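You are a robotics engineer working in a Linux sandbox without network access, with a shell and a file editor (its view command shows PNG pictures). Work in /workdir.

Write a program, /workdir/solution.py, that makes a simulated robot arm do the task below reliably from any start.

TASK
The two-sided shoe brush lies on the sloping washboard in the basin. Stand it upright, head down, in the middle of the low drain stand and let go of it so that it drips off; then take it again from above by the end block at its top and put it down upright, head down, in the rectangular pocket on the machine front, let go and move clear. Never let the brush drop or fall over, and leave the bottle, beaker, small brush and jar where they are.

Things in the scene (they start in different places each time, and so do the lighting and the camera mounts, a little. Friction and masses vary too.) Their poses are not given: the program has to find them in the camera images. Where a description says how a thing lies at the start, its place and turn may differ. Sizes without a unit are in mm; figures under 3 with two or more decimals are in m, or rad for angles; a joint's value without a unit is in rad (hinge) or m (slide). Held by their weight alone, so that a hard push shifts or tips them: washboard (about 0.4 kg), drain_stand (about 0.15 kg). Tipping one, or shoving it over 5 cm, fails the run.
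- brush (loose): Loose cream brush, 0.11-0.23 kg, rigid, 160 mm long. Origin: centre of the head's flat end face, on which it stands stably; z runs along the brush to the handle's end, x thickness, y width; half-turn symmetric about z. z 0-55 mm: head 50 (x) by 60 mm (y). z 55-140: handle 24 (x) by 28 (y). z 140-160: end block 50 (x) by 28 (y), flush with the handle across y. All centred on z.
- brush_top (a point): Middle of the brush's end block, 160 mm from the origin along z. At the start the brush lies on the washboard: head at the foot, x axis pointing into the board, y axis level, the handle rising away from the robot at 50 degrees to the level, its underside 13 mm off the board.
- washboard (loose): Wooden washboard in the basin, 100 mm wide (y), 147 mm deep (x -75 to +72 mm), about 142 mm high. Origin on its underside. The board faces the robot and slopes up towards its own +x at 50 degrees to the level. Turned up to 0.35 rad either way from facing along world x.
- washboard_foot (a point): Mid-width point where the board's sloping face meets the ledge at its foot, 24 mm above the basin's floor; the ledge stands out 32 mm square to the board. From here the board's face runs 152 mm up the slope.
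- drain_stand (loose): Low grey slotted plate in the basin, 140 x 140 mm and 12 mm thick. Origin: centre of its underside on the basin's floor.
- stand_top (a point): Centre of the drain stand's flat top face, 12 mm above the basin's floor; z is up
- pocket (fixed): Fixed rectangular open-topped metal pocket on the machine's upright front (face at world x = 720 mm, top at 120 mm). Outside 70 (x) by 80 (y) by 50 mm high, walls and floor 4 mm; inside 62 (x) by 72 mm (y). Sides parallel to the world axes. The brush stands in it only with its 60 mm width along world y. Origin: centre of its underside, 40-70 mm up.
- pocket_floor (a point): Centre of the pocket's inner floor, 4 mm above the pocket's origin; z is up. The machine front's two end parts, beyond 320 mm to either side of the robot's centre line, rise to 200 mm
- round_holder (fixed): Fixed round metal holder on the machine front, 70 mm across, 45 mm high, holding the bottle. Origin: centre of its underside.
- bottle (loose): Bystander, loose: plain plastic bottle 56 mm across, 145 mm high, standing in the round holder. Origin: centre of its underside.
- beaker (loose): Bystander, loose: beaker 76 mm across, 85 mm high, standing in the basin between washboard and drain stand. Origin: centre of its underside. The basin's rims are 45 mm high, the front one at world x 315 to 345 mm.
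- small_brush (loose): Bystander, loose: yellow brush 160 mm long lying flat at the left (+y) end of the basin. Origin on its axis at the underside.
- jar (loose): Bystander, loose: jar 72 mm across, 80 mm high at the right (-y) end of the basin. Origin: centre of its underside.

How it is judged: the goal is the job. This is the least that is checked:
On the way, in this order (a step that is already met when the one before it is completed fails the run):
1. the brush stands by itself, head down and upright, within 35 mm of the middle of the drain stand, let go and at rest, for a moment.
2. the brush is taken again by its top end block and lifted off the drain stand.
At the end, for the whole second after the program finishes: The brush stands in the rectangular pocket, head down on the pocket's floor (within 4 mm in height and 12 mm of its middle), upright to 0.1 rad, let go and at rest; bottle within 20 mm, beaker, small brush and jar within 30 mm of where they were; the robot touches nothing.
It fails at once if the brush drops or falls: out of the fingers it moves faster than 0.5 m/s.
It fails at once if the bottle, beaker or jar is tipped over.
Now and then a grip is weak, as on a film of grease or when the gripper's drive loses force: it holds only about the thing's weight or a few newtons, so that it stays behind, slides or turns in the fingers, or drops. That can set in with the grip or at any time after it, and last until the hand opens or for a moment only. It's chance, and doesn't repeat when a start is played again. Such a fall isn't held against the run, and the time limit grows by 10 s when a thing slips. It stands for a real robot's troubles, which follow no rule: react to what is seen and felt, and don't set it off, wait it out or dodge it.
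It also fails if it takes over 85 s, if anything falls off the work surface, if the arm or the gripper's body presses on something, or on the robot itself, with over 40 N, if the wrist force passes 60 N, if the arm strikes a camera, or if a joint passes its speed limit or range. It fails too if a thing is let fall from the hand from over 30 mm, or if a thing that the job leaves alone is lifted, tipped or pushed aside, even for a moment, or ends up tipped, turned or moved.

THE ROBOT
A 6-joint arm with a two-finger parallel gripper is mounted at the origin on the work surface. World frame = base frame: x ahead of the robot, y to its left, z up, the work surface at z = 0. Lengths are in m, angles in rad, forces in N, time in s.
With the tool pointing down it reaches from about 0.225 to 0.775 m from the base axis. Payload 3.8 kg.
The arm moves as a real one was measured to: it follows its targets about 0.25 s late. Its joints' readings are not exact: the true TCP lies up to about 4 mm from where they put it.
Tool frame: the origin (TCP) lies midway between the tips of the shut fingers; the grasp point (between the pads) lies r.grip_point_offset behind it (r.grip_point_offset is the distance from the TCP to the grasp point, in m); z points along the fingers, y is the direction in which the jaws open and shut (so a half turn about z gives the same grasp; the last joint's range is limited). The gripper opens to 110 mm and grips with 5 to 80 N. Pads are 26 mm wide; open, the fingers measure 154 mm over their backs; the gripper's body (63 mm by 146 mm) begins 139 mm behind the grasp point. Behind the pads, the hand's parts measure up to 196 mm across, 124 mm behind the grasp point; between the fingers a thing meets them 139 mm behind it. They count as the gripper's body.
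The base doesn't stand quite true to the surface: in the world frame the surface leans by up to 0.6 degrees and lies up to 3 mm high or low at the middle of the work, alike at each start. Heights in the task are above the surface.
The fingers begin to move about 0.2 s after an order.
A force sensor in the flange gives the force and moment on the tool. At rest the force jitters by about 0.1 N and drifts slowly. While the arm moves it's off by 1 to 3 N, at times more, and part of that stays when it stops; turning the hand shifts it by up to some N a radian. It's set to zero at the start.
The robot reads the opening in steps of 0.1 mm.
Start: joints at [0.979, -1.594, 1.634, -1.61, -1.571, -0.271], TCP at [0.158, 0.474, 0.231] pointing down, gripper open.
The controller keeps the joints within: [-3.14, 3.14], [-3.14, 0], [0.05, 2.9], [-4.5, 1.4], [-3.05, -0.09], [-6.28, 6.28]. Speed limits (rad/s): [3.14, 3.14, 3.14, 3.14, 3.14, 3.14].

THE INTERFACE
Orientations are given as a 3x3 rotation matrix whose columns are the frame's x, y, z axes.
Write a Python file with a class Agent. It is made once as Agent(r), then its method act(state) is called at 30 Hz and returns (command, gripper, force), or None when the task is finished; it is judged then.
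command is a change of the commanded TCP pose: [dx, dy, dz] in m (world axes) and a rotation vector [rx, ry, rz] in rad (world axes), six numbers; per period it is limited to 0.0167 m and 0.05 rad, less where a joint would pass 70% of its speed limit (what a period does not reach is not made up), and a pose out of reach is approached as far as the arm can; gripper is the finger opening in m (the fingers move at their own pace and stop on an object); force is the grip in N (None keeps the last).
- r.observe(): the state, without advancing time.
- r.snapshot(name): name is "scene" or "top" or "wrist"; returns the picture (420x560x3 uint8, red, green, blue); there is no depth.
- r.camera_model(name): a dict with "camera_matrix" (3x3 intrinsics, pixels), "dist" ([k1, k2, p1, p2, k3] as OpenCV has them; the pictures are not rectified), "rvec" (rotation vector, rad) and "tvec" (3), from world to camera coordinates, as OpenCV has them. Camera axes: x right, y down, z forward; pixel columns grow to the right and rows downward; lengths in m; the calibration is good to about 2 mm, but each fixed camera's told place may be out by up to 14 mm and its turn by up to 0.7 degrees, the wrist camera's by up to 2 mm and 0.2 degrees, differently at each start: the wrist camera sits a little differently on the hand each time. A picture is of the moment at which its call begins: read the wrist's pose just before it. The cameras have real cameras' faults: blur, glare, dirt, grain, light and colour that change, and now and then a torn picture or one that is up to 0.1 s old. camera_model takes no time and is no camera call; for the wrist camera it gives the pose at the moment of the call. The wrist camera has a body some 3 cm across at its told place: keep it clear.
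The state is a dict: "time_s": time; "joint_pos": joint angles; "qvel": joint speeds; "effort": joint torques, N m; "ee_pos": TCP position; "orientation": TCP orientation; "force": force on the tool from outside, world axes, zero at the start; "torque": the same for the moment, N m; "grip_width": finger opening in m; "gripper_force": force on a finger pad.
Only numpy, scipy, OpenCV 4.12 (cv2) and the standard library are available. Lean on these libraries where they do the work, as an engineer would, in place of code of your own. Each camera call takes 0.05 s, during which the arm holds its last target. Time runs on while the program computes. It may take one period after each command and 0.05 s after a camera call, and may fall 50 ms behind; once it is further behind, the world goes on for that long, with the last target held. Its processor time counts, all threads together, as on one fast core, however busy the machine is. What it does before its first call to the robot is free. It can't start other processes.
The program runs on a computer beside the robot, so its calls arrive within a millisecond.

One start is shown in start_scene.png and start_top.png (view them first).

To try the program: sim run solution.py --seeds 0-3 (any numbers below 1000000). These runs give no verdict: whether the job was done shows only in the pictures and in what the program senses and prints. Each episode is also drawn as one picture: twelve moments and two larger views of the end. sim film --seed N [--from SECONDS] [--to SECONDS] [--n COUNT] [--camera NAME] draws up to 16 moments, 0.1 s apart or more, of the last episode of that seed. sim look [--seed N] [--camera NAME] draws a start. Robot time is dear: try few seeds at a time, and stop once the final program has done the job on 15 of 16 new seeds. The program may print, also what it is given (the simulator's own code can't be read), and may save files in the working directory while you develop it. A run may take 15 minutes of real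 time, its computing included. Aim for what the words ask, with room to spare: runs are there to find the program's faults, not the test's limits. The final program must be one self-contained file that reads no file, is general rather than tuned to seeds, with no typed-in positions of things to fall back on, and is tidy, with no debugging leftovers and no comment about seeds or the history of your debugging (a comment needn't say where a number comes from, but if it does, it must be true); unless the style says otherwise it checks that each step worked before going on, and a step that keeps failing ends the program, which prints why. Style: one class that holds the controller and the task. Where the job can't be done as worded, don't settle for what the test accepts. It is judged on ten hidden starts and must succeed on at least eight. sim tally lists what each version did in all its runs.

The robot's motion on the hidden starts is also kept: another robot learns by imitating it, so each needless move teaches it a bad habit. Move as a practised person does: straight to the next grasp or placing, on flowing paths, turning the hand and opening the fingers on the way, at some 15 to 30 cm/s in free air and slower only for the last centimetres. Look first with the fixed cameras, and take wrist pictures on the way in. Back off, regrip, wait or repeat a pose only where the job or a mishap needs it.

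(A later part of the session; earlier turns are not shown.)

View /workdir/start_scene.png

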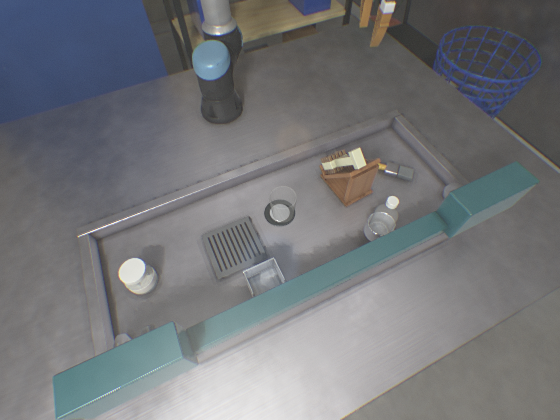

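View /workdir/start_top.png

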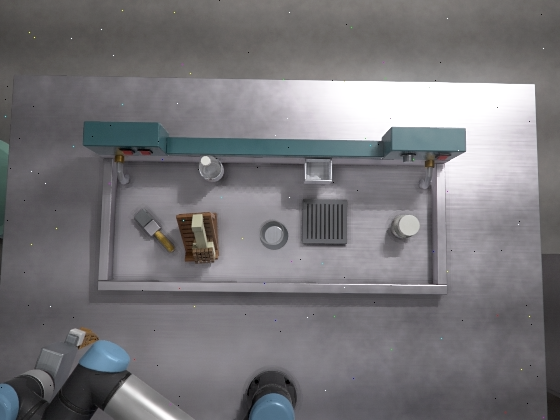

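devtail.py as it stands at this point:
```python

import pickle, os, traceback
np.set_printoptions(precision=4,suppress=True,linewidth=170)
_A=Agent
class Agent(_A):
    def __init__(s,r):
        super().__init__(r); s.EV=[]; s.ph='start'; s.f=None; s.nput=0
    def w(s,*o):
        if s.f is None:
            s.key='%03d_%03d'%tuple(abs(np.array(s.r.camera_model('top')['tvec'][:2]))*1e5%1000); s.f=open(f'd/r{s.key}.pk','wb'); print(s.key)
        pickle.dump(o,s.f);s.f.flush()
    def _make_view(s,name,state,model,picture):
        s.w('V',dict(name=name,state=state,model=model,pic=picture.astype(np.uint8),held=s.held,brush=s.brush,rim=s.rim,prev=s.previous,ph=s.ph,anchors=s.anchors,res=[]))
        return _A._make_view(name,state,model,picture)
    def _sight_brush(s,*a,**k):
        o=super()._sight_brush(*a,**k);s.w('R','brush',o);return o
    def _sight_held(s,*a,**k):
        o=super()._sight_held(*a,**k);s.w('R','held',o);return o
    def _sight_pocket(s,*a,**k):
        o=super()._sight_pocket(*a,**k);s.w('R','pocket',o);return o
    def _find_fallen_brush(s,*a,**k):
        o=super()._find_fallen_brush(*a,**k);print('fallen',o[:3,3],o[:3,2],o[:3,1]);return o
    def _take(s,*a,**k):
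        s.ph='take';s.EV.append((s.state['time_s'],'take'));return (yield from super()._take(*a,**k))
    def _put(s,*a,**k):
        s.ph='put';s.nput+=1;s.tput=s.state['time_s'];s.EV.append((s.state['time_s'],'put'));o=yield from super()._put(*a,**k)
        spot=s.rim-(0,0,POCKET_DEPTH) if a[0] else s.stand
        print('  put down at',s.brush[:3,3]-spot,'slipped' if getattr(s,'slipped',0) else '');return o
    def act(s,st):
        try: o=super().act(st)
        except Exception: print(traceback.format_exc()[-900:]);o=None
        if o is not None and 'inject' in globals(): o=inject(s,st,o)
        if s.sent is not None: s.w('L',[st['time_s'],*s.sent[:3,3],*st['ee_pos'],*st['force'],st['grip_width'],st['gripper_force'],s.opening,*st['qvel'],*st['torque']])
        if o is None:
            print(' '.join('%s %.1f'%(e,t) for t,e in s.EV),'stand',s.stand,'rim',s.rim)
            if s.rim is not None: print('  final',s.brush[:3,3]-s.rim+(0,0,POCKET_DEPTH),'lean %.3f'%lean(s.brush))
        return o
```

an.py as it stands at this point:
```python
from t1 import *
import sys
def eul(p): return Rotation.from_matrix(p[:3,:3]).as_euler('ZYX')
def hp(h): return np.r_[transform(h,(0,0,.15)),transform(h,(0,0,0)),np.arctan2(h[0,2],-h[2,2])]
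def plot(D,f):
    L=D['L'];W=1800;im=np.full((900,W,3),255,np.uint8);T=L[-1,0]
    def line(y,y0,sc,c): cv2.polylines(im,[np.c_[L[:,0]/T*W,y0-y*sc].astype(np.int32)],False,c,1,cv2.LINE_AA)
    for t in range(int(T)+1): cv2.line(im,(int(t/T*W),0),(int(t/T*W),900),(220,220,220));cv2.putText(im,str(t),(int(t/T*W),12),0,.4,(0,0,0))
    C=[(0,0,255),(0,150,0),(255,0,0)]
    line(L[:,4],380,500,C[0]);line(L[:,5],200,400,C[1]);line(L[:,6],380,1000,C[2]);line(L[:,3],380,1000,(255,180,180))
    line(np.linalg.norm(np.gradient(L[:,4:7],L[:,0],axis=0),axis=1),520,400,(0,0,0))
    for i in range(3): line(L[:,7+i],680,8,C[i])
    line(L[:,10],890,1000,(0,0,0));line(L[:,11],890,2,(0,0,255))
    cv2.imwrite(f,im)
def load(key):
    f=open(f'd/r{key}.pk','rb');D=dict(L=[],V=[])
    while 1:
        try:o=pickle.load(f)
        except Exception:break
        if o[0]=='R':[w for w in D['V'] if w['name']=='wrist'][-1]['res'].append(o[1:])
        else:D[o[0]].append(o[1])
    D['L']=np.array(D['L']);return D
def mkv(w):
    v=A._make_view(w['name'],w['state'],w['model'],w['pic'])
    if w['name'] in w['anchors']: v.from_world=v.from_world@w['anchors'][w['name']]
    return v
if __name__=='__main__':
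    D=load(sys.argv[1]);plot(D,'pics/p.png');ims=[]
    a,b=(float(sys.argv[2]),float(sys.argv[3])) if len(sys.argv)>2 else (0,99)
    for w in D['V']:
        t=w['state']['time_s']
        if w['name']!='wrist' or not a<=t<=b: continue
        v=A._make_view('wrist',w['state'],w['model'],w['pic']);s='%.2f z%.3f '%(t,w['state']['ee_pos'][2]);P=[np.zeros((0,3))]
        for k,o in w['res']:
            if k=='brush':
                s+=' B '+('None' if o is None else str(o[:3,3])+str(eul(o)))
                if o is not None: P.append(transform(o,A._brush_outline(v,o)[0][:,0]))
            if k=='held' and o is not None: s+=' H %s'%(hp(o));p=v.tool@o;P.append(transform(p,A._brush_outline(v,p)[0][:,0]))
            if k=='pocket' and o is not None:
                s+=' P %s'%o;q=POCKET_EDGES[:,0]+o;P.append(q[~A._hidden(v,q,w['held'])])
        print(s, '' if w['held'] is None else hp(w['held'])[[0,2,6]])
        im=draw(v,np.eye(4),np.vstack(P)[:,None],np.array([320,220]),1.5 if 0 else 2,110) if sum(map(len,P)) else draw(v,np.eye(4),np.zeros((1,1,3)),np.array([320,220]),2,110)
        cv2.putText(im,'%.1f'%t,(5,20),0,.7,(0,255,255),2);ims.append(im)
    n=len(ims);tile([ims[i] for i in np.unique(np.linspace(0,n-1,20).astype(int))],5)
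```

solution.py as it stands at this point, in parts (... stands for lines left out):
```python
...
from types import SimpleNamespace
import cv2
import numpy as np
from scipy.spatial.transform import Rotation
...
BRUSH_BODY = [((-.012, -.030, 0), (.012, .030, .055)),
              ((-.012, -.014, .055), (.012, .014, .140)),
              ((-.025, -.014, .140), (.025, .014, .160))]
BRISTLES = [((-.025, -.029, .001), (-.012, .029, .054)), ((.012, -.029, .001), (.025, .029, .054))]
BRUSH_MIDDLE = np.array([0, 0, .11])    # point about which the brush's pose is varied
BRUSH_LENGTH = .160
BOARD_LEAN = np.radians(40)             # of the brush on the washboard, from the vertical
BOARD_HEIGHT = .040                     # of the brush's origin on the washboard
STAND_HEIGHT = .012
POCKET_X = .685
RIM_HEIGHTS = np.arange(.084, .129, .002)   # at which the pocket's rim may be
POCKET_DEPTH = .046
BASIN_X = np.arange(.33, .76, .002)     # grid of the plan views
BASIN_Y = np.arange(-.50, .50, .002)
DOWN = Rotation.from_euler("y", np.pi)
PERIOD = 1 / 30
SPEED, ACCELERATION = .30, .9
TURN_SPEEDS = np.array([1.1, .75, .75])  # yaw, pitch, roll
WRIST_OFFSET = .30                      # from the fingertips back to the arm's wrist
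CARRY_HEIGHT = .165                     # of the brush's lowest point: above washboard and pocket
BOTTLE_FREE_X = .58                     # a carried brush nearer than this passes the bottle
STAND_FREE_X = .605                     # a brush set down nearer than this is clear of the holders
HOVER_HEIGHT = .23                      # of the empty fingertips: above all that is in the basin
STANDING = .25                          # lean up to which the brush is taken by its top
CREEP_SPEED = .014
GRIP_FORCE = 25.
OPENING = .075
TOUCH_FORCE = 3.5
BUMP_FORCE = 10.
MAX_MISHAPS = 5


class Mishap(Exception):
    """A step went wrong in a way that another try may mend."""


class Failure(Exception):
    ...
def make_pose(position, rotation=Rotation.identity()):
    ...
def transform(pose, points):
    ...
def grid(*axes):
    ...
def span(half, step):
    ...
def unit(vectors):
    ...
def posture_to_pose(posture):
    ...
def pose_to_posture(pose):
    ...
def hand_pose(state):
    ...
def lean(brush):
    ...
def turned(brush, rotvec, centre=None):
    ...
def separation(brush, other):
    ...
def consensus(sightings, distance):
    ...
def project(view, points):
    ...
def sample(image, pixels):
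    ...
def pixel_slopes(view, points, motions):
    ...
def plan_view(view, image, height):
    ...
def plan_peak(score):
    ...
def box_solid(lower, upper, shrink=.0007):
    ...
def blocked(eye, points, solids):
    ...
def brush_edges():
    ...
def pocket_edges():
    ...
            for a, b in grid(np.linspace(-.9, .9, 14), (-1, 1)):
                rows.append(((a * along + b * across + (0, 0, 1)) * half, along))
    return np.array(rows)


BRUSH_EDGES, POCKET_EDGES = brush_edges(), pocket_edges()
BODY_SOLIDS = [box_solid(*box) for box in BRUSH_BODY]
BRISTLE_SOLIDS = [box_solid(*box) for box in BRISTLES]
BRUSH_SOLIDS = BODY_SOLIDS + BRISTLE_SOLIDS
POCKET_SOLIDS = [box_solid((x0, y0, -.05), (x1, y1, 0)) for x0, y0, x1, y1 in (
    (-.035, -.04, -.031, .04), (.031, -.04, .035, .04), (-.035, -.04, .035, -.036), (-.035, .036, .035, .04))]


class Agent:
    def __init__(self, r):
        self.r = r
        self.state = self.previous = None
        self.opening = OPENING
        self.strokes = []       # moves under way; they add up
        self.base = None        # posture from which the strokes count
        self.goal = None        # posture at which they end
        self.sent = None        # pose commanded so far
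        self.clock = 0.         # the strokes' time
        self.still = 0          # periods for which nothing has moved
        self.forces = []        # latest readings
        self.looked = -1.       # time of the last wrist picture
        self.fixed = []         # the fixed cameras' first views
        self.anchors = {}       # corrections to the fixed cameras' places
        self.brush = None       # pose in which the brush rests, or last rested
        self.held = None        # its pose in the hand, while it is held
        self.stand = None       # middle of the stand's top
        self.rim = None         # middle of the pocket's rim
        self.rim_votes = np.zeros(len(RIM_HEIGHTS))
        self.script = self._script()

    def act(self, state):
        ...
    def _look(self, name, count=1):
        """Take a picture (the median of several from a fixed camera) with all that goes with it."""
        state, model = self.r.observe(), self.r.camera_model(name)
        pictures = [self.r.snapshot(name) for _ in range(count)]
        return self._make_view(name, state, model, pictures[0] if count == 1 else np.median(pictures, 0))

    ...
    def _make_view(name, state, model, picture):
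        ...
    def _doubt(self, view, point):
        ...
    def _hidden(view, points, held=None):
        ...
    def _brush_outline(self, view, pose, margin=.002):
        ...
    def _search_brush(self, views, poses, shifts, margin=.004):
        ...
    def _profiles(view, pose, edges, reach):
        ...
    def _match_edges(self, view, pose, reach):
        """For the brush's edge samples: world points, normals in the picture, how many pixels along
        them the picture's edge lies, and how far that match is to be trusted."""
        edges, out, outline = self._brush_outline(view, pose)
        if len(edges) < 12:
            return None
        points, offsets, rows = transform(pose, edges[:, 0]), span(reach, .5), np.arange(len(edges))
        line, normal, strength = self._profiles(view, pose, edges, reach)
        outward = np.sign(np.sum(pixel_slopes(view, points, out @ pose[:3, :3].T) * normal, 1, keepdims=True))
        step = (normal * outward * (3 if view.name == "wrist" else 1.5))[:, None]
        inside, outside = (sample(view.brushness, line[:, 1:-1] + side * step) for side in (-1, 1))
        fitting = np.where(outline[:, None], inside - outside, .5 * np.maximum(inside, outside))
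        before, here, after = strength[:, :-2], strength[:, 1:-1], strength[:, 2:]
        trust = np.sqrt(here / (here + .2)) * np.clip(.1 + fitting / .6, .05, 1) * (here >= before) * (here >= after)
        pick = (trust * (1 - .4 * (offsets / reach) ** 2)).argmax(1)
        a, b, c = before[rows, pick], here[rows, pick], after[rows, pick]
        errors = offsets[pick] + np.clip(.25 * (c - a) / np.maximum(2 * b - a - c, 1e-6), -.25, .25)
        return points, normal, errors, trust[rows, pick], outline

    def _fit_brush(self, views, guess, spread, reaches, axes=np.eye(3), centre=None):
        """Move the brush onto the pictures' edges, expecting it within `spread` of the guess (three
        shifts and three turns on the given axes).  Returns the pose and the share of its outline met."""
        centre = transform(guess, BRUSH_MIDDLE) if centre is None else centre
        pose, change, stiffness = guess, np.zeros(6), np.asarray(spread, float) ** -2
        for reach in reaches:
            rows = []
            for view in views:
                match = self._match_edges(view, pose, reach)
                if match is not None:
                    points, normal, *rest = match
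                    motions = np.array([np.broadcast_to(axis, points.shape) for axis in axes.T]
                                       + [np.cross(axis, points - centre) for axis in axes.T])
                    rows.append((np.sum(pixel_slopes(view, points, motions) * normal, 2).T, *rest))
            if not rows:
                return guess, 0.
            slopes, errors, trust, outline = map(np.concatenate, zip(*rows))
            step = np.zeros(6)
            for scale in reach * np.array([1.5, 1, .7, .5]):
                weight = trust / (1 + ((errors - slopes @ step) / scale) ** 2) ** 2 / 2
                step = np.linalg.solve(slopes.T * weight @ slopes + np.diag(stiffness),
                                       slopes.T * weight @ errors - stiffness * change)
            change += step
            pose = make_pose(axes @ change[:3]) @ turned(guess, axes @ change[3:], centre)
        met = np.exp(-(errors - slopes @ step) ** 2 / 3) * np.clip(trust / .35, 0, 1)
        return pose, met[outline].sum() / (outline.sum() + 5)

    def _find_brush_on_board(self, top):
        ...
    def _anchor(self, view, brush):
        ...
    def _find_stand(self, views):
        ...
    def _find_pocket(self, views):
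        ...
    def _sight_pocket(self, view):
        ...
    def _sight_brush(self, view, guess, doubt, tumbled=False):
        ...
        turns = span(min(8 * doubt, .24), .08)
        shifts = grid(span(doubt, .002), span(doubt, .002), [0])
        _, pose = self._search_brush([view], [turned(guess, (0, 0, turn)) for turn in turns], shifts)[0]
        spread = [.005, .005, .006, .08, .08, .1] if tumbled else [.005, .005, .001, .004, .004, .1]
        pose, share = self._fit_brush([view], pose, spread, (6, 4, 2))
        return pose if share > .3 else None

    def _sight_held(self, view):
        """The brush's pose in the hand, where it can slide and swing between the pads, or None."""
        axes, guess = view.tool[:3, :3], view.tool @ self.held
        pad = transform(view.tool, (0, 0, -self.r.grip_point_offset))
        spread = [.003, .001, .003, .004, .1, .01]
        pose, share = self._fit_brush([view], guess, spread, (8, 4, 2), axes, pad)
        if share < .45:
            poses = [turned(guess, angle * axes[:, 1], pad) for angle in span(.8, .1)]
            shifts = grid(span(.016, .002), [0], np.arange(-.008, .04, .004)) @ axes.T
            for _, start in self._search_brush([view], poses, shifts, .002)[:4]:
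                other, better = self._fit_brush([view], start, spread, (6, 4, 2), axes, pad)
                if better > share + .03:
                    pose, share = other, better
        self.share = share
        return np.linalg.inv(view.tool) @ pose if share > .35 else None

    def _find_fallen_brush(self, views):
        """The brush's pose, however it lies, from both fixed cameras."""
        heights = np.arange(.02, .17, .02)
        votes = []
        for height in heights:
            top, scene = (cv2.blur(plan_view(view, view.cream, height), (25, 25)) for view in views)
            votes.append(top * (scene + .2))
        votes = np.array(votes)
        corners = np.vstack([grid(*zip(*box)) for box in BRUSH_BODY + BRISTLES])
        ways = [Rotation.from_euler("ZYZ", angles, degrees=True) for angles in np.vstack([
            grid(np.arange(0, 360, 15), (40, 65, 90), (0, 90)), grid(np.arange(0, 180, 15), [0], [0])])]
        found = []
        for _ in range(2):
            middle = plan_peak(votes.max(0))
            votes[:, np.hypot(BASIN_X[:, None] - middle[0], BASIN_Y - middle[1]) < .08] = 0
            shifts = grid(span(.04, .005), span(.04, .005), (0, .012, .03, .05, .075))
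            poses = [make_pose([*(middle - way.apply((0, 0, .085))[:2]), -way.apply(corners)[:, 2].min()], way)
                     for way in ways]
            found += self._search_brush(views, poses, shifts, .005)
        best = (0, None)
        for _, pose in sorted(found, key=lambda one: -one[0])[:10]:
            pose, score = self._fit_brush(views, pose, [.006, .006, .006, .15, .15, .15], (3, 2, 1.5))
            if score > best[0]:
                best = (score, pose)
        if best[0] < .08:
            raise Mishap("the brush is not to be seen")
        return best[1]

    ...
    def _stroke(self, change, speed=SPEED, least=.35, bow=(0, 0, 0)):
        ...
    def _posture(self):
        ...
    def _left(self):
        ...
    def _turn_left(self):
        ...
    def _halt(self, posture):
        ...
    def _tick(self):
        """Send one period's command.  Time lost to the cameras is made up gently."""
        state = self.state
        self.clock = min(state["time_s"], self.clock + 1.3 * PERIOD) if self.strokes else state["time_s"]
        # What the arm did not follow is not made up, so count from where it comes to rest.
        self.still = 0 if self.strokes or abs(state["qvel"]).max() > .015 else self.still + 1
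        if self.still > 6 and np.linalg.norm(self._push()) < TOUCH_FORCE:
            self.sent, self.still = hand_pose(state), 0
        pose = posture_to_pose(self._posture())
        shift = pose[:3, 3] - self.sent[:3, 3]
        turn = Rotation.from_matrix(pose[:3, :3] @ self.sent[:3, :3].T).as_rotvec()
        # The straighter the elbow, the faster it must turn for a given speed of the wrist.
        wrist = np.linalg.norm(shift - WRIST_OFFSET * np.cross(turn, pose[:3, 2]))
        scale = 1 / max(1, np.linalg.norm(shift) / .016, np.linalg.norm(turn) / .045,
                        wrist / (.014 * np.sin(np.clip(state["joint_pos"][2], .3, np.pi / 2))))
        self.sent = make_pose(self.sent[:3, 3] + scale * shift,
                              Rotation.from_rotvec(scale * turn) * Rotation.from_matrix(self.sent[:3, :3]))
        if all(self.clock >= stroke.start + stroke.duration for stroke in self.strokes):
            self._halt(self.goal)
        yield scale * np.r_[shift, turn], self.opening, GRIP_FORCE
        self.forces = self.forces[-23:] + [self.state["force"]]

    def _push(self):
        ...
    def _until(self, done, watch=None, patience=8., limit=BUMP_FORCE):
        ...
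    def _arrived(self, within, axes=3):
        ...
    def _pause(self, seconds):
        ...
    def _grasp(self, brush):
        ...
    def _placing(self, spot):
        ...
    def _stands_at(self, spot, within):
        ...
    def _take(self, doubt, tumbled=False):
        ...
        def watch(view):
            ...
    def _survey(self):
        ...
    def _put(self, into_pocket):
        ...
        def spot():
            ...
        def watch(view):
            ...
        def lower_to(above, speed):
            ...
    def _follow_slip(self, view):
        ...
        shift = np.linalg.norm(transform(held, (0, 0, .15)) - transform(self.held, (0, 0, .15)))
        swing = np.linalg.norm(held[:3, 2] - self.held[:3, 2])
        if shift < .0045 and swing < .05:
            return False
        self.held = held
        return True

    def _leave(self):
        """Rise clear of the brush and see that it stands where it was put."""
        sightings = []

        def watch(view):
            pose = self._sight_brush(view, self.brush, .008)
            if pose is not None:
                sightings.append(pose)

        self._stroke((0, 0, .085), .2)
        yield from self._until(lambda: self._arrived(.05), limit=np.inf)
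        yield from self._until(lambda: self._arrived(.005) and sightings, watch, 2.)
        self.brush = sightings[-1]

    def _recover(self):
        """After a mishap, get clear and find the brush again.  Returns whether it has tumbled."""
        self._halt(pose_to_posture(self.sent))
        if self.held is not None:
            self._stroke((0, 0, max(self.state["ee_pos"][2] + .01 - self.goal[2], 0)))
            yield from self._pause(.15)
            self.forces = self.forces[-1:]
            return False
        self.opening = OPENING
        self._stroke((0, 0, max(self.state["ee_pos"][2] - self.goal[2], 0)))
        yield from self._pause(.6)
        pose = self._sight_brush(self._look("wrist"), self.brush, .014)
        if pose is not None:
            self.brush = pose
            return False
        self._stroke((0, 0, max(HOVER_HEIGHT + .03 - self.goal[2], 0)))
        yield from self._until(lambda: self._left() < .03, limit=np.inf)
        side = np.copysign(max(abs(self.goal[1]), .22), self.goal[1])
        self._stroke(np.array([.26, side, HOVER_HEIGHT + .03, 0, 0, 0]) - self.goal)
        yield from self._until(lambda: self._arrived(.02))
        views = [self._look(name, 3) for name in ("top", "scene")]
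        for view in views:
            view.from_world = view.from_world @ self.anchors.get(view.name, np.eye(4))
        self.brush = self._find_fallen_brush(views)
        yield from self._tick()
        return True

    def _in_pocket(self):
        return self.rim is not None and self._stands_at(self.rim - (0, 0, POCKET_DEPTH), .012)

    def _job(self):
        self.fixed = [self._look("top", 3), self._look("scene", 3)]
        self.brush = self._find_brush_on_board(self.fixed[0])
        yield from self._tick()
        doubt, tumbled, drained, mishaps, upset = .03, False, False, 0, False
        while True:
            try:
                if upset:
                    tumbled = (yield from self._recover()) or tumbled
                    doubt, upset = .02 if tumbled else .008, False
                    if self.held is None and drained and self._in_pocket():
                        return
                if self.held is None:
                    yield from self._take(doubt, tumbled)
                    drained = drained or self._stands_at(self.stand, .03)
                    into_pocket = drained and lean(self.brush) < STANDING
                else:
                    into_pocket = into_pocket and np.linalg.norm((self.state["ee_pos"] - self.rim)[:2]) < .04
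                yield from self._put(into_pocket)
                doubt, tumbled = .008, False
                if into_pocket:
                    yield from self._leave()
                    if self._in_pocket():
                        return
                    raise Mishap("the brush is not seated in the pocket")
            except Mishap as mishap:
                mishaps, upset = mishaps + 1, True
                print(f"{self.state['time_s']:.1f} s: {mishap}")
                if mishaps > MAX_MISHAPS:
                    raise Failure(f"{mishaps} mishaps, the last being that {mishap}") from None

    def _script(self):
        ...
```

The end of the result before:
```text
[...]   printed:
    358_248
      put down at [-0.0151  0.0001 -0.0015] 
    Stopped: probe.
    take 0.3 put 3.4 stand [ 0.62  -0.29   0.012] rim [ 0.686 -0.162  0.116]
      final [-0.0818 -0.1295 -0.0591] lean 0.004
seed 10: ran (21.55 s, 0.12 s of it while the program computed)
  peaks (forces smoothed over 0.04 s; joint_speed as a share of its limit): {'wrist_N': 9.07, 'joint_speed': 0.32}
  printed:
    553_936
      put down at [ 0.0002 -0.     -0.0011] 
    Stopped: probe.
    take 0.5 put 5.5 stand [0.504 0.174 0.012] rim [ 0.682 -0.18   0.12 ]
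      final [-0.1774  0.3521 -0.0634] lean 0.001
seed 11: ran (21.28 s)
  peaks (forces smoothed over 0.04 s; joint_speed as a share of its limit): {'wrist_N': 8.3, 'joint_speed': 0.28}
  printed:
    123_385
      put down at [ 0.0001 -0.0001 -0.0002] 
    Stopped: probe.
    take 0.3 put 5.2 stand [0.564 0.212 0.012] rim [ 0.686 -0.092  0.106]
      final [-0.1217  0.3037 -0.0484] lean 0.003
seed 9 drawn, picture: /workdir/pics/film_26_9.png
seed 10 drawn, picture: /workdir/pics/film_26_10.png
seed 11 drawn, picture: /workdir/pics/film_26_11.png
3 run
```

```bash
cd /workdir; python3 - <<'E'
exec(open('ed.py').read())
sub('''        return points, normal, errors, trust[rows, pick], outline
''','''        length = np.linalg.norm(pixel_slopes(view, points, edges[:, 1] @ pose[:3, :3].T), axis=1)
        return points, normal, errors, trust[rows, pick], length / length.max()
''')
sub('slopes, errors, trust, outline = map','slopes, errors, trust, length = map')
sub('weight = trust / (1','weight = length * trust / (1')
sub('''        return pose, met[outline].sum() / (outline.sum() + 5)''','''        self.met, self.tot = met @ length, length.sum()
        return pose, met @ length / (length.sum() + 5)''')
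sub('''BRISTLE_SOLIDS =''','''BRISTLE_POINTS = np.vstack([grid((-.022, -.016, .016, .022), span(.024, .006), [.054]),
                            grid((-.025, .025), span(.024, .006), (.01, .027, .044))])
BRISTLE_SOLIDS =''')
sub('''    def _sight_held''','''    def _bristles_seen(self, view, pose):
        """How many more of the bristle points that the pose puts in view look brown than do not."""
        eye = np.linalg.inv(view.from_world @ pose)[:3, 3]
        points = transform(pose, BRISTLE_POINTS[~blocked(eye, BRISTLE_POINTS, BRUSH_SOLIDS)])
        points = points[~self._hidden(view, points)]
        return np.sum(2 * sample(view.wood, project(view, points)[None]) - 1) if len(points) else 0.

    def _sight_held''')
save()
E
cat > t4.py <<'E'
from an import *
from types import SimpleNamespace
A.r=SimpleNamespace(grip_point_offset=.0189)
ims=[];DATA=[]
for key in ('358_248','553_936','123_385'):
    D=load(key);V=[w for w in D['V'] if w['ph']=='gt'];h0=[w for w in D['V'] if w['ph']=='put'][0]['held']
    for w,c in zip(V[::2],V[1::2]):
        v=mkv(w);DATA.append((v,mkv(c),h0,hp(np.linalg.inv(v.tool)@w['brush'])))
for key,T in (('018_583',[-.7,-.61,-.6,-.6,-.6,-.6,-.57,-.55,-.55]),('902_767',[-.69]*6+[-.66,-.64,-.6])):
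    D=load(key);V=[w for w in D['V'] if w['ph']=='put']
    for w,c,t in zip(V[::2],V[1::2],T): DATA.append((mkv(w),mkv(c),w['held'],np.r_[np.zeros(6),t]))
if __name__=='__main__':
  C=[]
  for v,s,h0,gt in DATA:
    axes,guess=v.tool[:3,:3],v.tool@h0;pad=transform(v.tool,(0,0,-.0189));spread=[.003,.001,.003,.004,.05,.01]
    poses=[turned(guess,a*axes[:,1],pad) for a in np.arange(-1.0,.21,.07)]
    shifts=grid(span(.016,.002),[0],np.arange(-.008,.04,.004))@axes.T;c=[]
    for sc,p in A._search_brush([v],poses,shifts,.002):
        p,sh=A._fit_brush([v],p,spread,(6,4,2),axes,pad);b=A._bristles_seen(v,p)
        ss=A._search_brush([s],[p],grid(span(.004,.002),span(.004,.002),[0]),.004)[0][0]
        c.append((hp(np.linalg.inv(v.tool)@p)[6]-gt[6],sc,sh,A.met,A.tot,b,ss,hp(np.linalg.inv(v.tool)@p)[2]-gt[2]))
    C.append(np.array(c))
    if len(ims)<21: p=v.tool@h0;ims.append(draw(v,np.eye(4),np.zeros((1,1,3)),np.array([320,235]),1,110))
  pickle.dump(C,open('d/C.pk','wb'));tile(ims,7)
  print('gt',np.array([d[3][6] for d in DATA]).round(2))
  for n,f in dict(search=lambda c:c[:,1],share=lambda c:c[:,2],net=lambda c:c[:,3]-.4*c[:,4],netb=lambda c:c[:,3]-.4*c[:,4]+.4*c[:,5],netb2=lambda c:c[:,3]-.6*c[:,4]+.4*c[:,5],scene=lambda c:c[:,3]-.4*c[:,4]+.4*c[:,5]+30*c[:,6]).items():
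    print(n,np.array([c[f(c).argmax(),0] for c in C]).round(2))
  print('share',np.array([c[abs(c[:,0]).argmin(),2] for c in C]).round(2))
E
OMP_NUM_THREADS=1 python3 t4.py
```

View /workdir/pics/o.png

```text
gt [-0.58 -0.48 -0.38 -0.28 -0.18 -0.05  0.15 -0.58 -0.48 -0.38 -0.28 -0.18 -0.05  0.15 -0.58 -0.48 -0.38 -0.28 -0.18 -0.05  0.15 -0.7  -0.61 -0.6  -0.6  -0.6  -0.6  -0.57
 -0.55 -0.55 -0.69 -0.69 -0.69 -0.69 -0.69 -0.69 -0.66 -0.64 -0.6 ]
search [ 0.09  0.01 -0.13 -0.1  -0.22 -0.28  0.01  0.07 -0.06  0.06 -0.11 -0.13 -0.35 -0.01  0.12 -0.01 -0.12 -0.11 -0.21 -0.34 -0.01  0.   -0.01  0.21 -0.    0.21  0.    0.09
  0.11  0.14 -0.02 -0.01 -0.    0.26 -0.03 -0.   -0.    0.04  0.06]
share [ 0.09  0.15  0.13  0.05 -0.08 -0.01  0.01  0.03  0.01  0.31 -0.06 -0.13 -0.02 -0.01  0.05 -0.01  0.05 -0.03 -0.13 -0.02 -0.01  0.   -0.01 -0.02 -0.   -0.02  0.    0.12
  0.11  0.14 -0.    0.01 -0.01 -0.   -0.   -0.   -0.   -0.    0.06]
net [ 0.09  0.15  0.18  0.05  0.07 -0.01  0.01 -0.04  0.42  0.31 -0.06 -0.06 -0.02 -0.01  0.05 -0.01  0.05  0.03  0.07 -0.02 -0.01  0.   -0.01 -0.02 -0.   -0.02  0.    0.12
  0.11 -0.04 -0.    0.01 -0.01  0.03 -0.   -0.   -0.   -0.    0.46]
netb [ 0.09  0.15 -0.02 -0.03 -0.01 -0.01  0.01  0.03  0.01 -0.07 -0.06 -0.06 -0.02 -0.01  0.05 -0.01  0.05 -0.03 -0.02 -0.02 -0.01  0.   -0.01  0.59 -0.    0.59  0.    0.56
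  0.54  0.14  0.    0.01 -0.01  0.03  0.03 -0.   -0.   -0.    0.61]
netb2 [ 0.09  0.01 -0.02 -0.03 -0.01 -0.01  0.01  0.03  0.01 -0.07 -0.06 -0.08 -0.02 -0.01  0.05 -0.01 -0.01 -0.03 -0.02 -0.02 -0.01  0.   -0.01  0.59 -0.   -0.02  0.    0.56
  0.54  0.14  0.    0.01 -0.01  0.03 -0.   -0.   -0.   -0.    0.61]
scene [ 0.09  0.01 -0.02 -0.03 -0.01 -0.01  0.01  0.03  0.01 -0.07 -0.06 -0.06 -0.02 -0.01  0.05 -0.01 -0.01 -0.03 -0.02 -0.02 -0.01  0.   -0.01 -0.02 -0.   -0.02  0.   -0.02
 -0.03 -0.03 -0.    0.01 -0.01  0.03 -0.   -0.   -0.   -0.    0.61]
share [0.64 0.64 0.68 0.73 0.69 0.74 0.75 0.7  0.61 0.37 0.5  0.58 0.72 0.61 0.64 0.64 0.74 0.77 0.69 0.73 0.72 0.78 0.72 0.67 0.71 0.66 0.73 0.71 0.72 0.77 0.65 0.74 0.63
 0.63 0.61 0.72 0.74 0.75 0.59]
```

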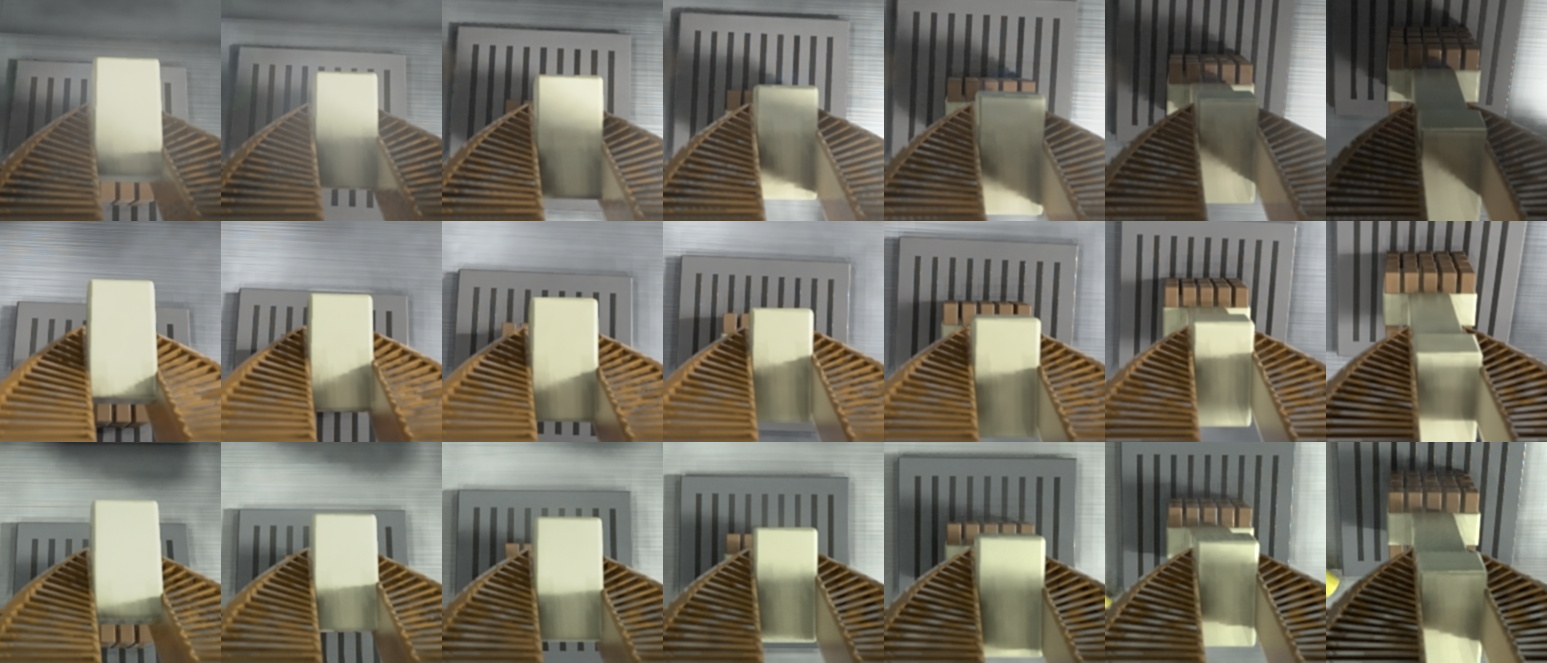

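```bash
cd /workdir; python3 - <<'E'
import pickle,numpy as np,itertools
np.set_printoptions(precision=2,suppress=True,linewidth=200)
C=pickle.load(open('d/C.pk','rb'));R=[]
for a,cap,c,d in itertools.product((0,.003,.006,.012,.02),(5,10,20),(0,.3,.6,1),(0,.2)):
    k=[x[(x[:,2]+a*np.minimum(x[:,5],cap)+c*x[:,6]+d*x[:,1]).argmax()] for x in C];e=np.array([x[0] for x in k])
    R.append((np.sqrt((e**2).mean()).round(3),abs(e).max().round(2),a,cap,c,d,np.array([x[7] for x in k[:21]])*1e3))
R.sort(key=lambda r:r[0])
for r in R[:12]+[r for r in R if r[4]==0][:6]:print(*r[:6])
print(R[0][6])
E
```

```text
0.026 0.07 0 5 1 0
0.026 0.07 0 5 1 0.2
0.026 0.07 0 10 1 0
0.026 0.07 0 10 1 0.2
0.026 0.07 0 20 1 0
0.026 0.07 0 20 1 0.2
0.026 0.07 0.003 5 1 0
0.026 0.07 0.003 5 1 0.2
0.026 0.07 0.006 5 1 0
0.026 0.07 0.006 5 1 0.2
0.026 0.07 0.012 5 1 0
0.026 0.07 0.012 5 1 0.2
0.045 0.14 0.006 20 0 0
0.049 0.14 0.012 10 0 0
0.05 0.14 0.006 5 0 0
0.05 0.14 0.006 10 0 0
0.05 0.14 0.006 20 0 0.2
0.05 0.14 0.012 10 0 0.2
[-1.75 -2.38 -2.72 -2.95 -2.62 -1.59 -0.11  0.2   2.65  0.2  -0.26  2.74  0.78 -0.49  1.43 -2.44 -2.82 -3.43 -3.36 -3.03 -1.47]
```

```bash
cd /workdir; python3 - <<'E'
exec(open('ed.py').read())
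between('BRISTLE_POINTS =','BRISTLE_SOLIDS =','')
sub("        self.met, self.tot = met @ length, length.sum()\n","")
between('    def _bristles_seen','    def _find_fallen','''    def _sight_held(self, view, held):
        """The brush's pose in the hand, near a guess, and the share of its edges met.
        Between the pads it can only slide and swing."""
        pad = transform(view.tool, (0, 0, -self.r.grip_point_offset))
        pose, share = self._fit_brush([view], view.tool @ held, [.003, .001, .003, .004, .05, .01],
                                      (7, 4, 2), view.tool[:3, :3], pad)
        return np.linalg.inv(view.tool) @ pose, share

    def _find_held(self, wrist, scene):
        """The brush's pose in the hand after a slip.  The wrist camera looks almost along the
        brush, so the scene camera decides between the swings that look alike to it."""
        axes, pad = wrist.tool[:3, :3], transform(wrist.tool, (0, 0, -self.r.grip_point_offset))
        poses = [turned(wrist.tool @ self.held, angle * axes[:, 1], pad) for angle in span(.98, .07)]
        shifts = grid(span(.02, .002), [0], np.arange(-.012, .05, .004)) @ axes.T
        best = (0, None)
        for _, pose in self._search_brush([wrist], poses, shifts, .002):
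            held, share = self._sight_held(wrist, np.linalg.inv(wrist.tool) @ pose)
            side, _ = self._search_brush([scene], [scene.tool @ held], grid(span(.004, .002), span(.004, .002), [0]))[0]
            if share > .3 and share + .7 * side > best[0]:
                best = (share + .7 * side, held)
        if best[1] is None:
            raise Mishap("the brush in the hand is not to be made out")
        return best[1]

''')
sub('''        return self._make_view(name, state, model, pictures[0] if count == 1 else np.median(pictures, 0))
''','''        view = self._make_view(name, state, model, pictures[0] if count == 1 else np.median(pictures, 0))
        view.from_world = view.from_world @ self.anchors.get(name, np.eye(4))
        return view
''')
sub('self.opening, GRIP_FORCE\n','self.opening, FIRM_FORCE if self.wary else GRIP_FORCE\n')
sub('GRIP_FORCE = 25.','GRIP_FORCE, FIRM_FORCE = 25., 45.')
sub('''        self.stand = None ''','''        self.wary = False       # whether something has gone wrong since it was gripped
        self.stand = None ''')
between('    def _put','    def _leave','''    def _slip_watch(self):
        """A check for wrist pictures that the held brush still looks as it did at first."""
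        first, alarms = None, 0
        tolerance = .004 if abs(self.held[2, 2]) > .97 else .008

        def check(view):
            nonlocal first, alarms
            held, share = self._sight_held(view, self.held)
            if first is None and share > .4 and separation(held, self.held) < .01:
                first = held
            moved = np.array([transform(held - (self.held if first is None else first), point)
                              for point in ((0, 0, 0), (0, 0, BRUSH_LENGTH))])
            slipped = share < .25 or abs(moved[0, 0]) > tolerance or abs(moved[1, 0]) > .003 or abs(moved[1, 2]) > .005
            alarms = alarms + 1 if slipped else 0
            if alarms > 1:
                raise Mishap("the brush slipped in the fingers")
            if alarms:
                self.looked = -1.   # the picture may have been torn: take another at once

        return check

    def _spot(self, into_pocket):
        """Where the brush's head is to stand."""
        if into_pocket:
            return self.rim - (0, 0, POCKET_DEPTH)
        return self.stand - (np.clip(self.stand[0] - STAND_FREE_X, 0, .015), 0, 0)

    def _put(self, into_pocket):
        """Carry the brush to the stand or the pocket, set it down upright and let go."""
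        placing, rims, check_grip = self._placing(self._spot(into_pocket)), [], self._slip_watch()

        def watch(view):
            nonlocal placing
            check_grip(view)
            blur = self._doubt(view, self.rim)
            rim = self._sight_pocket(view) if blur < .008 else None
            if rim is None:
                return
            self.rim[2] = rim[2]
            if into_pocket and np.linalg.norm((view.tool[:3, 3] - rim)[:2]) < .07:
                rims.append((rim[:2], blur))
                self.rim[:2] = consensus(rims[-4:], lambda one, other: np.linalg.norm(one - other))
            change = self._placing(self._spot(into_pocket)) - placing
            if np.linalg.norm(change[:2]) > .4 * blur + .0004 or abs(change[2]) > .003:
                placing = placing + change
                self._stroke(change, least=.45)

        def go_to_height(above, speed):
            self._stroke((0, 0, placing[2] + above - self.goal[2]), min(speed, .06) if self.wary and not lifting else speed)

        lifting = np.linalg.norm((placing - self.goal)[:2]) > .03
        if lifting:
            go_to_height(CARRY_HEIGHT - self._spot(into_pocket)[2], .25)
            yield from self._until(lambda: self._left() < .06, watch)
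            lifting = False
        else:
            go_to_height(max(self.goal[2] - placing[2], .005 + POCKET_DEPTH * into_pocket), .1)
        change = (placing - self.goal) * (1, 1, 0, 1, 1, 1)
        middle = self.goal[0] + change[0] / 2
        self._stroke(change, SPEED / (1 + self.wary),
                     bow=(min(BOTTLE_FREE_X - middle, 0) * .8 * (abs(change[1]) > .1), 0, 0))
        yield from self._until(lambda: self._left() < .04 and self._turn_left() < .2, watch)
        self.brush = posture_to_pose(placing) @ self.held
        if into_pocket:
            go_to_height(POCKET_DEPTH + .012, .08)
            yield from self._until(lambda: self._left() < .012 and self._arrived(.004, 2) and len(rims) > 1, watch, 4.)
            go_to_height(.007, .08)
            yield from self._until(lambda: self.state["ee_pos"][2] < placing[2] + POCKET_DEPTH + .004, watch)
        else:
            go_to_height(.005, .2)
            yield from self._until(lambda: self._left() < .02, check_grip)
        yield from self._until(lambda: self._left() < .003 or self._push()[2] > 2 * TOUCH_FORCE, limit=np.inf)
        while self._push()[2] < TOUCH_FORCE and self.goal[2] > placing[2] - .015:
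            self.base[2] -= CREEP_SPEED * PERIOD
            self.goal[2] -= CREEP_SPEED * PERIOD
            yield from self._tick()
        if self.state["ee_pos"][2] > placing[2] + .025:
            raise Mishap("the brush met something on the way down")
        self._halt(np.r_[self.goal[:2], self.state["ee_pos"][2] + .0003, self.goal[3:]])
        self.brush, self.held = hand_pose(self.state) @ self.held, None
        yield from self._pause(.06)
        self.opening = OPENING
        yield from self._until(lambda: self.state["grip_width"] > .032, limit=np.inf)
        self.wary = False

''')
between('    def _recover','    def _in_pocket','''    def _stop(self):
        """Come to rest, backing off from whatever the hand presses on."""
        posture = pose_to_posture(self.sent)
        if np.linalg.norm(self._push()) > TOUCH_FORCE:
            posture[:3] = self.state["ee_pos"] + .008 * unit(self._push())
        self._halt(posture)
        yield from self._pause(.45)

    def _recover_held(self):
        """Find how the brush now sits in the hand, or let go of it if it still rests where it was."""
        self.wary = True
        self.held = self._find_held(self._look("wrist"), self._look("scene"))
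        yield from self._tick()
        if separation(hand_pose(self.state) @ self.held, self.brush) < .012:
            self.held = None
        elif lean(self.brush) > STANDING and self.goal[2] < HOVER_HEIGHT + .03:
            # Its head may still be trailing on what it lay on.
            self._stroke((0, 0, HOVER_HEIGHT + .06 - self.goal[2]), .12)
            yield from self._until(lambda: self._arrived(.003))
            yield from self._recover_held()

    def _recover_loose(self):
        """Open the hand and find the brush again.  Returns whether it has tumbled."""
        self.opening, self.wary = OPENING, False
        yield from self._pause(.45)
        pose = self._sight_brush(self._look("wrist"), self.brush, .014)
        if pose is not None:
            self.brush = pose
            return False
        self._stroke((0, 0, max(HOVER_HEIGHT + .03 - self.goal[2], 0)))
        yield from self._until(lambda: self._left() < .03, limit=np.inf)
        side = np.copysign(max(abs(self.goal[1]), .22), self.goal[1])
        self._stroke(np.array([.26, side, HOVER_HEIGHT + .03, 0, 0, 0]) - self.goal)
        yield from self._until(lambda: self._arrived(.02))
        self.brush = self._find_fallen_brush([self._look(name, 3) for name in ("top", "scene")])
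        yield from self._tick()
        return True

''')
between('        doubt, tumbled, drained','                yield from self._put(into','''        doubt, tumbled, drained, mishaps, upset = .03, False, False, 0, False
        while True:
            try:
                if upset:
                    yield from self._stop()
                    if self.held is not None:
                        yield from self._recover_held()
                    if self.held is None:
                        tumbled = (yield from self._recover_loose()) or tumbled
                        doubt = .02 if tumbled else .008
                        if drained and self._in_pocket():
                            return (yield from self._leave())
                    upset = False
                if self.held is None:
                    yield from self._take(doubt, tumbled)
                    drained = drained or self._stands_at(self.stand, .03)
                    into_pocket = drained and lean(self.brush) < STANDING
                elif into_pocket:
                    # A doubtful grip is renewed on the stand unless the pocket is nearer.
                    to_pocket, to_stand = np.linalg.norm((self.goal[:3] - [self.rim, self.stand])[:, :2], axis=1)
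                    into_pocket = to_pocket < to_stand
''')
sub('MAX_MISHAPS = 5','MAX_MISHAPS = 7')
save()
s=open('devtail.py').read()
s=s.replace("    def _take","    def _find_held(s,*a,**k):\n        s.q=1;o=super()._find_held(*a,**k);s.q=0;s.w('R','held',(o,1.));print('found held',transform(o,(0,0,.15)),np.arctan2(o[0,2],-o[2,2]));return o\n    def _take",1)
s=s.replace("o=super()._sight_held(*a,**k);s.w('R','held',o);return o","o=super()._sight_held(*a,**k)\n        if not getattr(s,'q',0):s.w('R','held',o)\n        return o")
open('devtail.py','w').write(s)
s=open('an.py').read()
s=s.replace("s+=' H %s'%(hp(o));p=v.tool@o","s+=' H %s %.2f'%(hp(o[0]),o[1]);p=v.tool@o[0]")
open('an.py','w').write(s)
E
cat solution.py devtail.py > dev.py; sim run dev.py --seeds 0-2;  sim run dev.py --seeds 8-12
```

```text
seed 0: ran (17.94 s, 0.07 s of it while the program computed)
  peaks (forces smoothed over 0.04 s; joint_speed as a share of its limit): {'wrist_N': 9.84, 'joint_speed': 0.44}
  printed:
    635_192
      put down at [-0.     -0.0001  0.0015] 
      put down at [ 0.0001 -0.0001 -0.0013] 
    Done: the brush stands in the pocket.
    take 0.4 put 5.2 take 9.2 put 11.7 stand [0.574 0.15  0.012] rim [0.685 0.165 0.098]
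      final [-0.0001  0.0023 -0.0012] lean 0.001
seed 1: ran (17.62 s)
  peaks (forces smoothed over 0.04 s; joint_speed as a share of its limit): {'wrist_N': 7.79, 'joint_speed': 0.38}
  printed:
    320_812
      put down at [-0.0001  0.     -0.0024] 
      put down at [-0.0001  0.     -0.0057] 
    Done: the brush stands in the pocket.
    take 0.3 put 3.9 take 8.7 put 11.2 stand [ 0.602 -0.21   0.012] rim [ 0.683 -0.173  0.106]
      final [-0.0015 -0.0002 -0.0056] lean 0.000
seed 2: ran (22.89 s, 0.06 s of it while the program computed)
  peaks (forces smoothed over 0.04 s; joint_speed as a share of its limit): {'wrist_N': 10.0, 'joint_speed': 0.42}
  printed:
    010_740
      put down at [ 0.0001 -0.0001 -0.0001] 
    12.9 s: the brush slipped in the fingers
    13.0 s: the brush is out of the fingers
      put down at [-0.0001  0.     -0.0051] 
    Done: the brush stands in the pocket.
    take 0.4 put 5.7 take 9.9 put 12.4 take 13.9 put 15.5 stand [0.47  0.13  0.012] rim [ 0.683 -0.152  0.112]
      final [-0.0004  0.0003 -0.0053] lean 0.002
seed 0 drawn, picture: /workdir/pics/film_29_0.png
seed 1 drawn, picture: /workdir/pics/film_29_1.png
seed 2 drawn, picture: /workdir/pics/film_29_2.png
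3 run
seed 8: ran (17.54 s, 0.07 s of it while the program computed)
  peaks (forces smoothed over 0.04 s; joint_speed as a share of its limit): {'wrist_N': 8.71, 'joint_speed': 0.43}
  printed:
    920_340
      put down at [-0.     -0.0001  0.0003] 
      put down at [-0.0001 -0.     -0.0037] 
    Done: the brush stands in the pocket.
    take 0.4 put 4.8 take 8.4 put 10.9 stand [0.52  0.176 0.012] rim [0.685 0.176 0.106]
      final [-0.0004 -0.0005 -0.0038] lean 0.001
seed 9: ran (17.92 s)
  peaks (forces smoothed over 0.04 s; joint_speed as a share of its limit): {'wrist_N': 7.31, 'joint_speed': 0.36}
  printed:
    358_248
      put down at [-0.0131  0.0001 -0.002 ] 
      put down at [-0.0001  0.     -0.0038] 
    Done: the brush stands in the pocket.
    take 0.3 put 3.4 take 8.7 put 11.3 stand [ 0.618 -0.29   0.012] rim [ 0.685 -0.163  0.118]
      final [ 0.0005 -0.0007 -0.0041] lean 0.002
seed 10: ran (19.96 s, 0.06 s of it while the program computed)
  peaks (forces smoothed over 0.04 s; joint_speed as a share of its limit): {'wrist_N': 8.49, 'joint_speed': 0.43}
  printed:
    553_936
      put down at [ 0.0001 -0.     -0.0002] 
      put down at [-0.0001  0.     -0.0047] 
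    Done: the brush stands in the pocket.
    take 0.4 put 5.6 take 9.9 put 12.4 stand [0.504 0.174 0.012] rim [ 0.684 -0.182  0.12 ]
      final [-0.0023  0.0003 -0.0044] lean 0.001
seed 11: ran (18.77 s, 0.07 s of it while the program computed)
  peaks (forces smoothed over 0.04 s; joint_speed as a share of its limit): {'wrist_N': 12.14, 'joint_speed': 0.44}
  printed:
    123_385
      put down at [ 0.0002 -0.0001 -0.    ] 
      put down at [-0.0001  0.      0.0045] 
    Done: the brush stands in the pocket.
    take 0.4 put 5.2 take 9.5 put 12.0 stand [0.564 0.212 0.012] rim [ 0.683 -0.096  0.108]
      final [-0.0006 -0.0004  0.0043] lean 0.002
seed 12: ran (18.08 s, 0.07 s of it while the program computed)
  peaks (forces smoothed over 0.04 s; joint_speed as a share of its limit): {'wrist_N': 8.88, 'joint_speed': 0.34}
  printed:
    478_643
      put down at [-0.0001  0.0001 -0.0003] 
      put down at [ 0.     -0.0001 -0.0032] 
    Done: the brush stands in the pocket.
    take 0.4 put 4.1 take 8.1 put 10.6 stand [ 0.472 -0.192  0.012] rim [0.685 0.124 0.106]
      final [-0.0006 -0.0004 -0.0034] lean 0.001
seed 8 drawn, picture: /workdir/pics/film_34_8.png
seed 9 drawn, picture: /workdir/pics/film_34_9.png
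seed 10 drawn, picture: /workdir/pics/film_34_10.png
seed 11 drawn, picture: /workdir/pics/film_34_11.png
seed 12 drawn, picture: /workdir/pics/film_34_12.png
5 run
```

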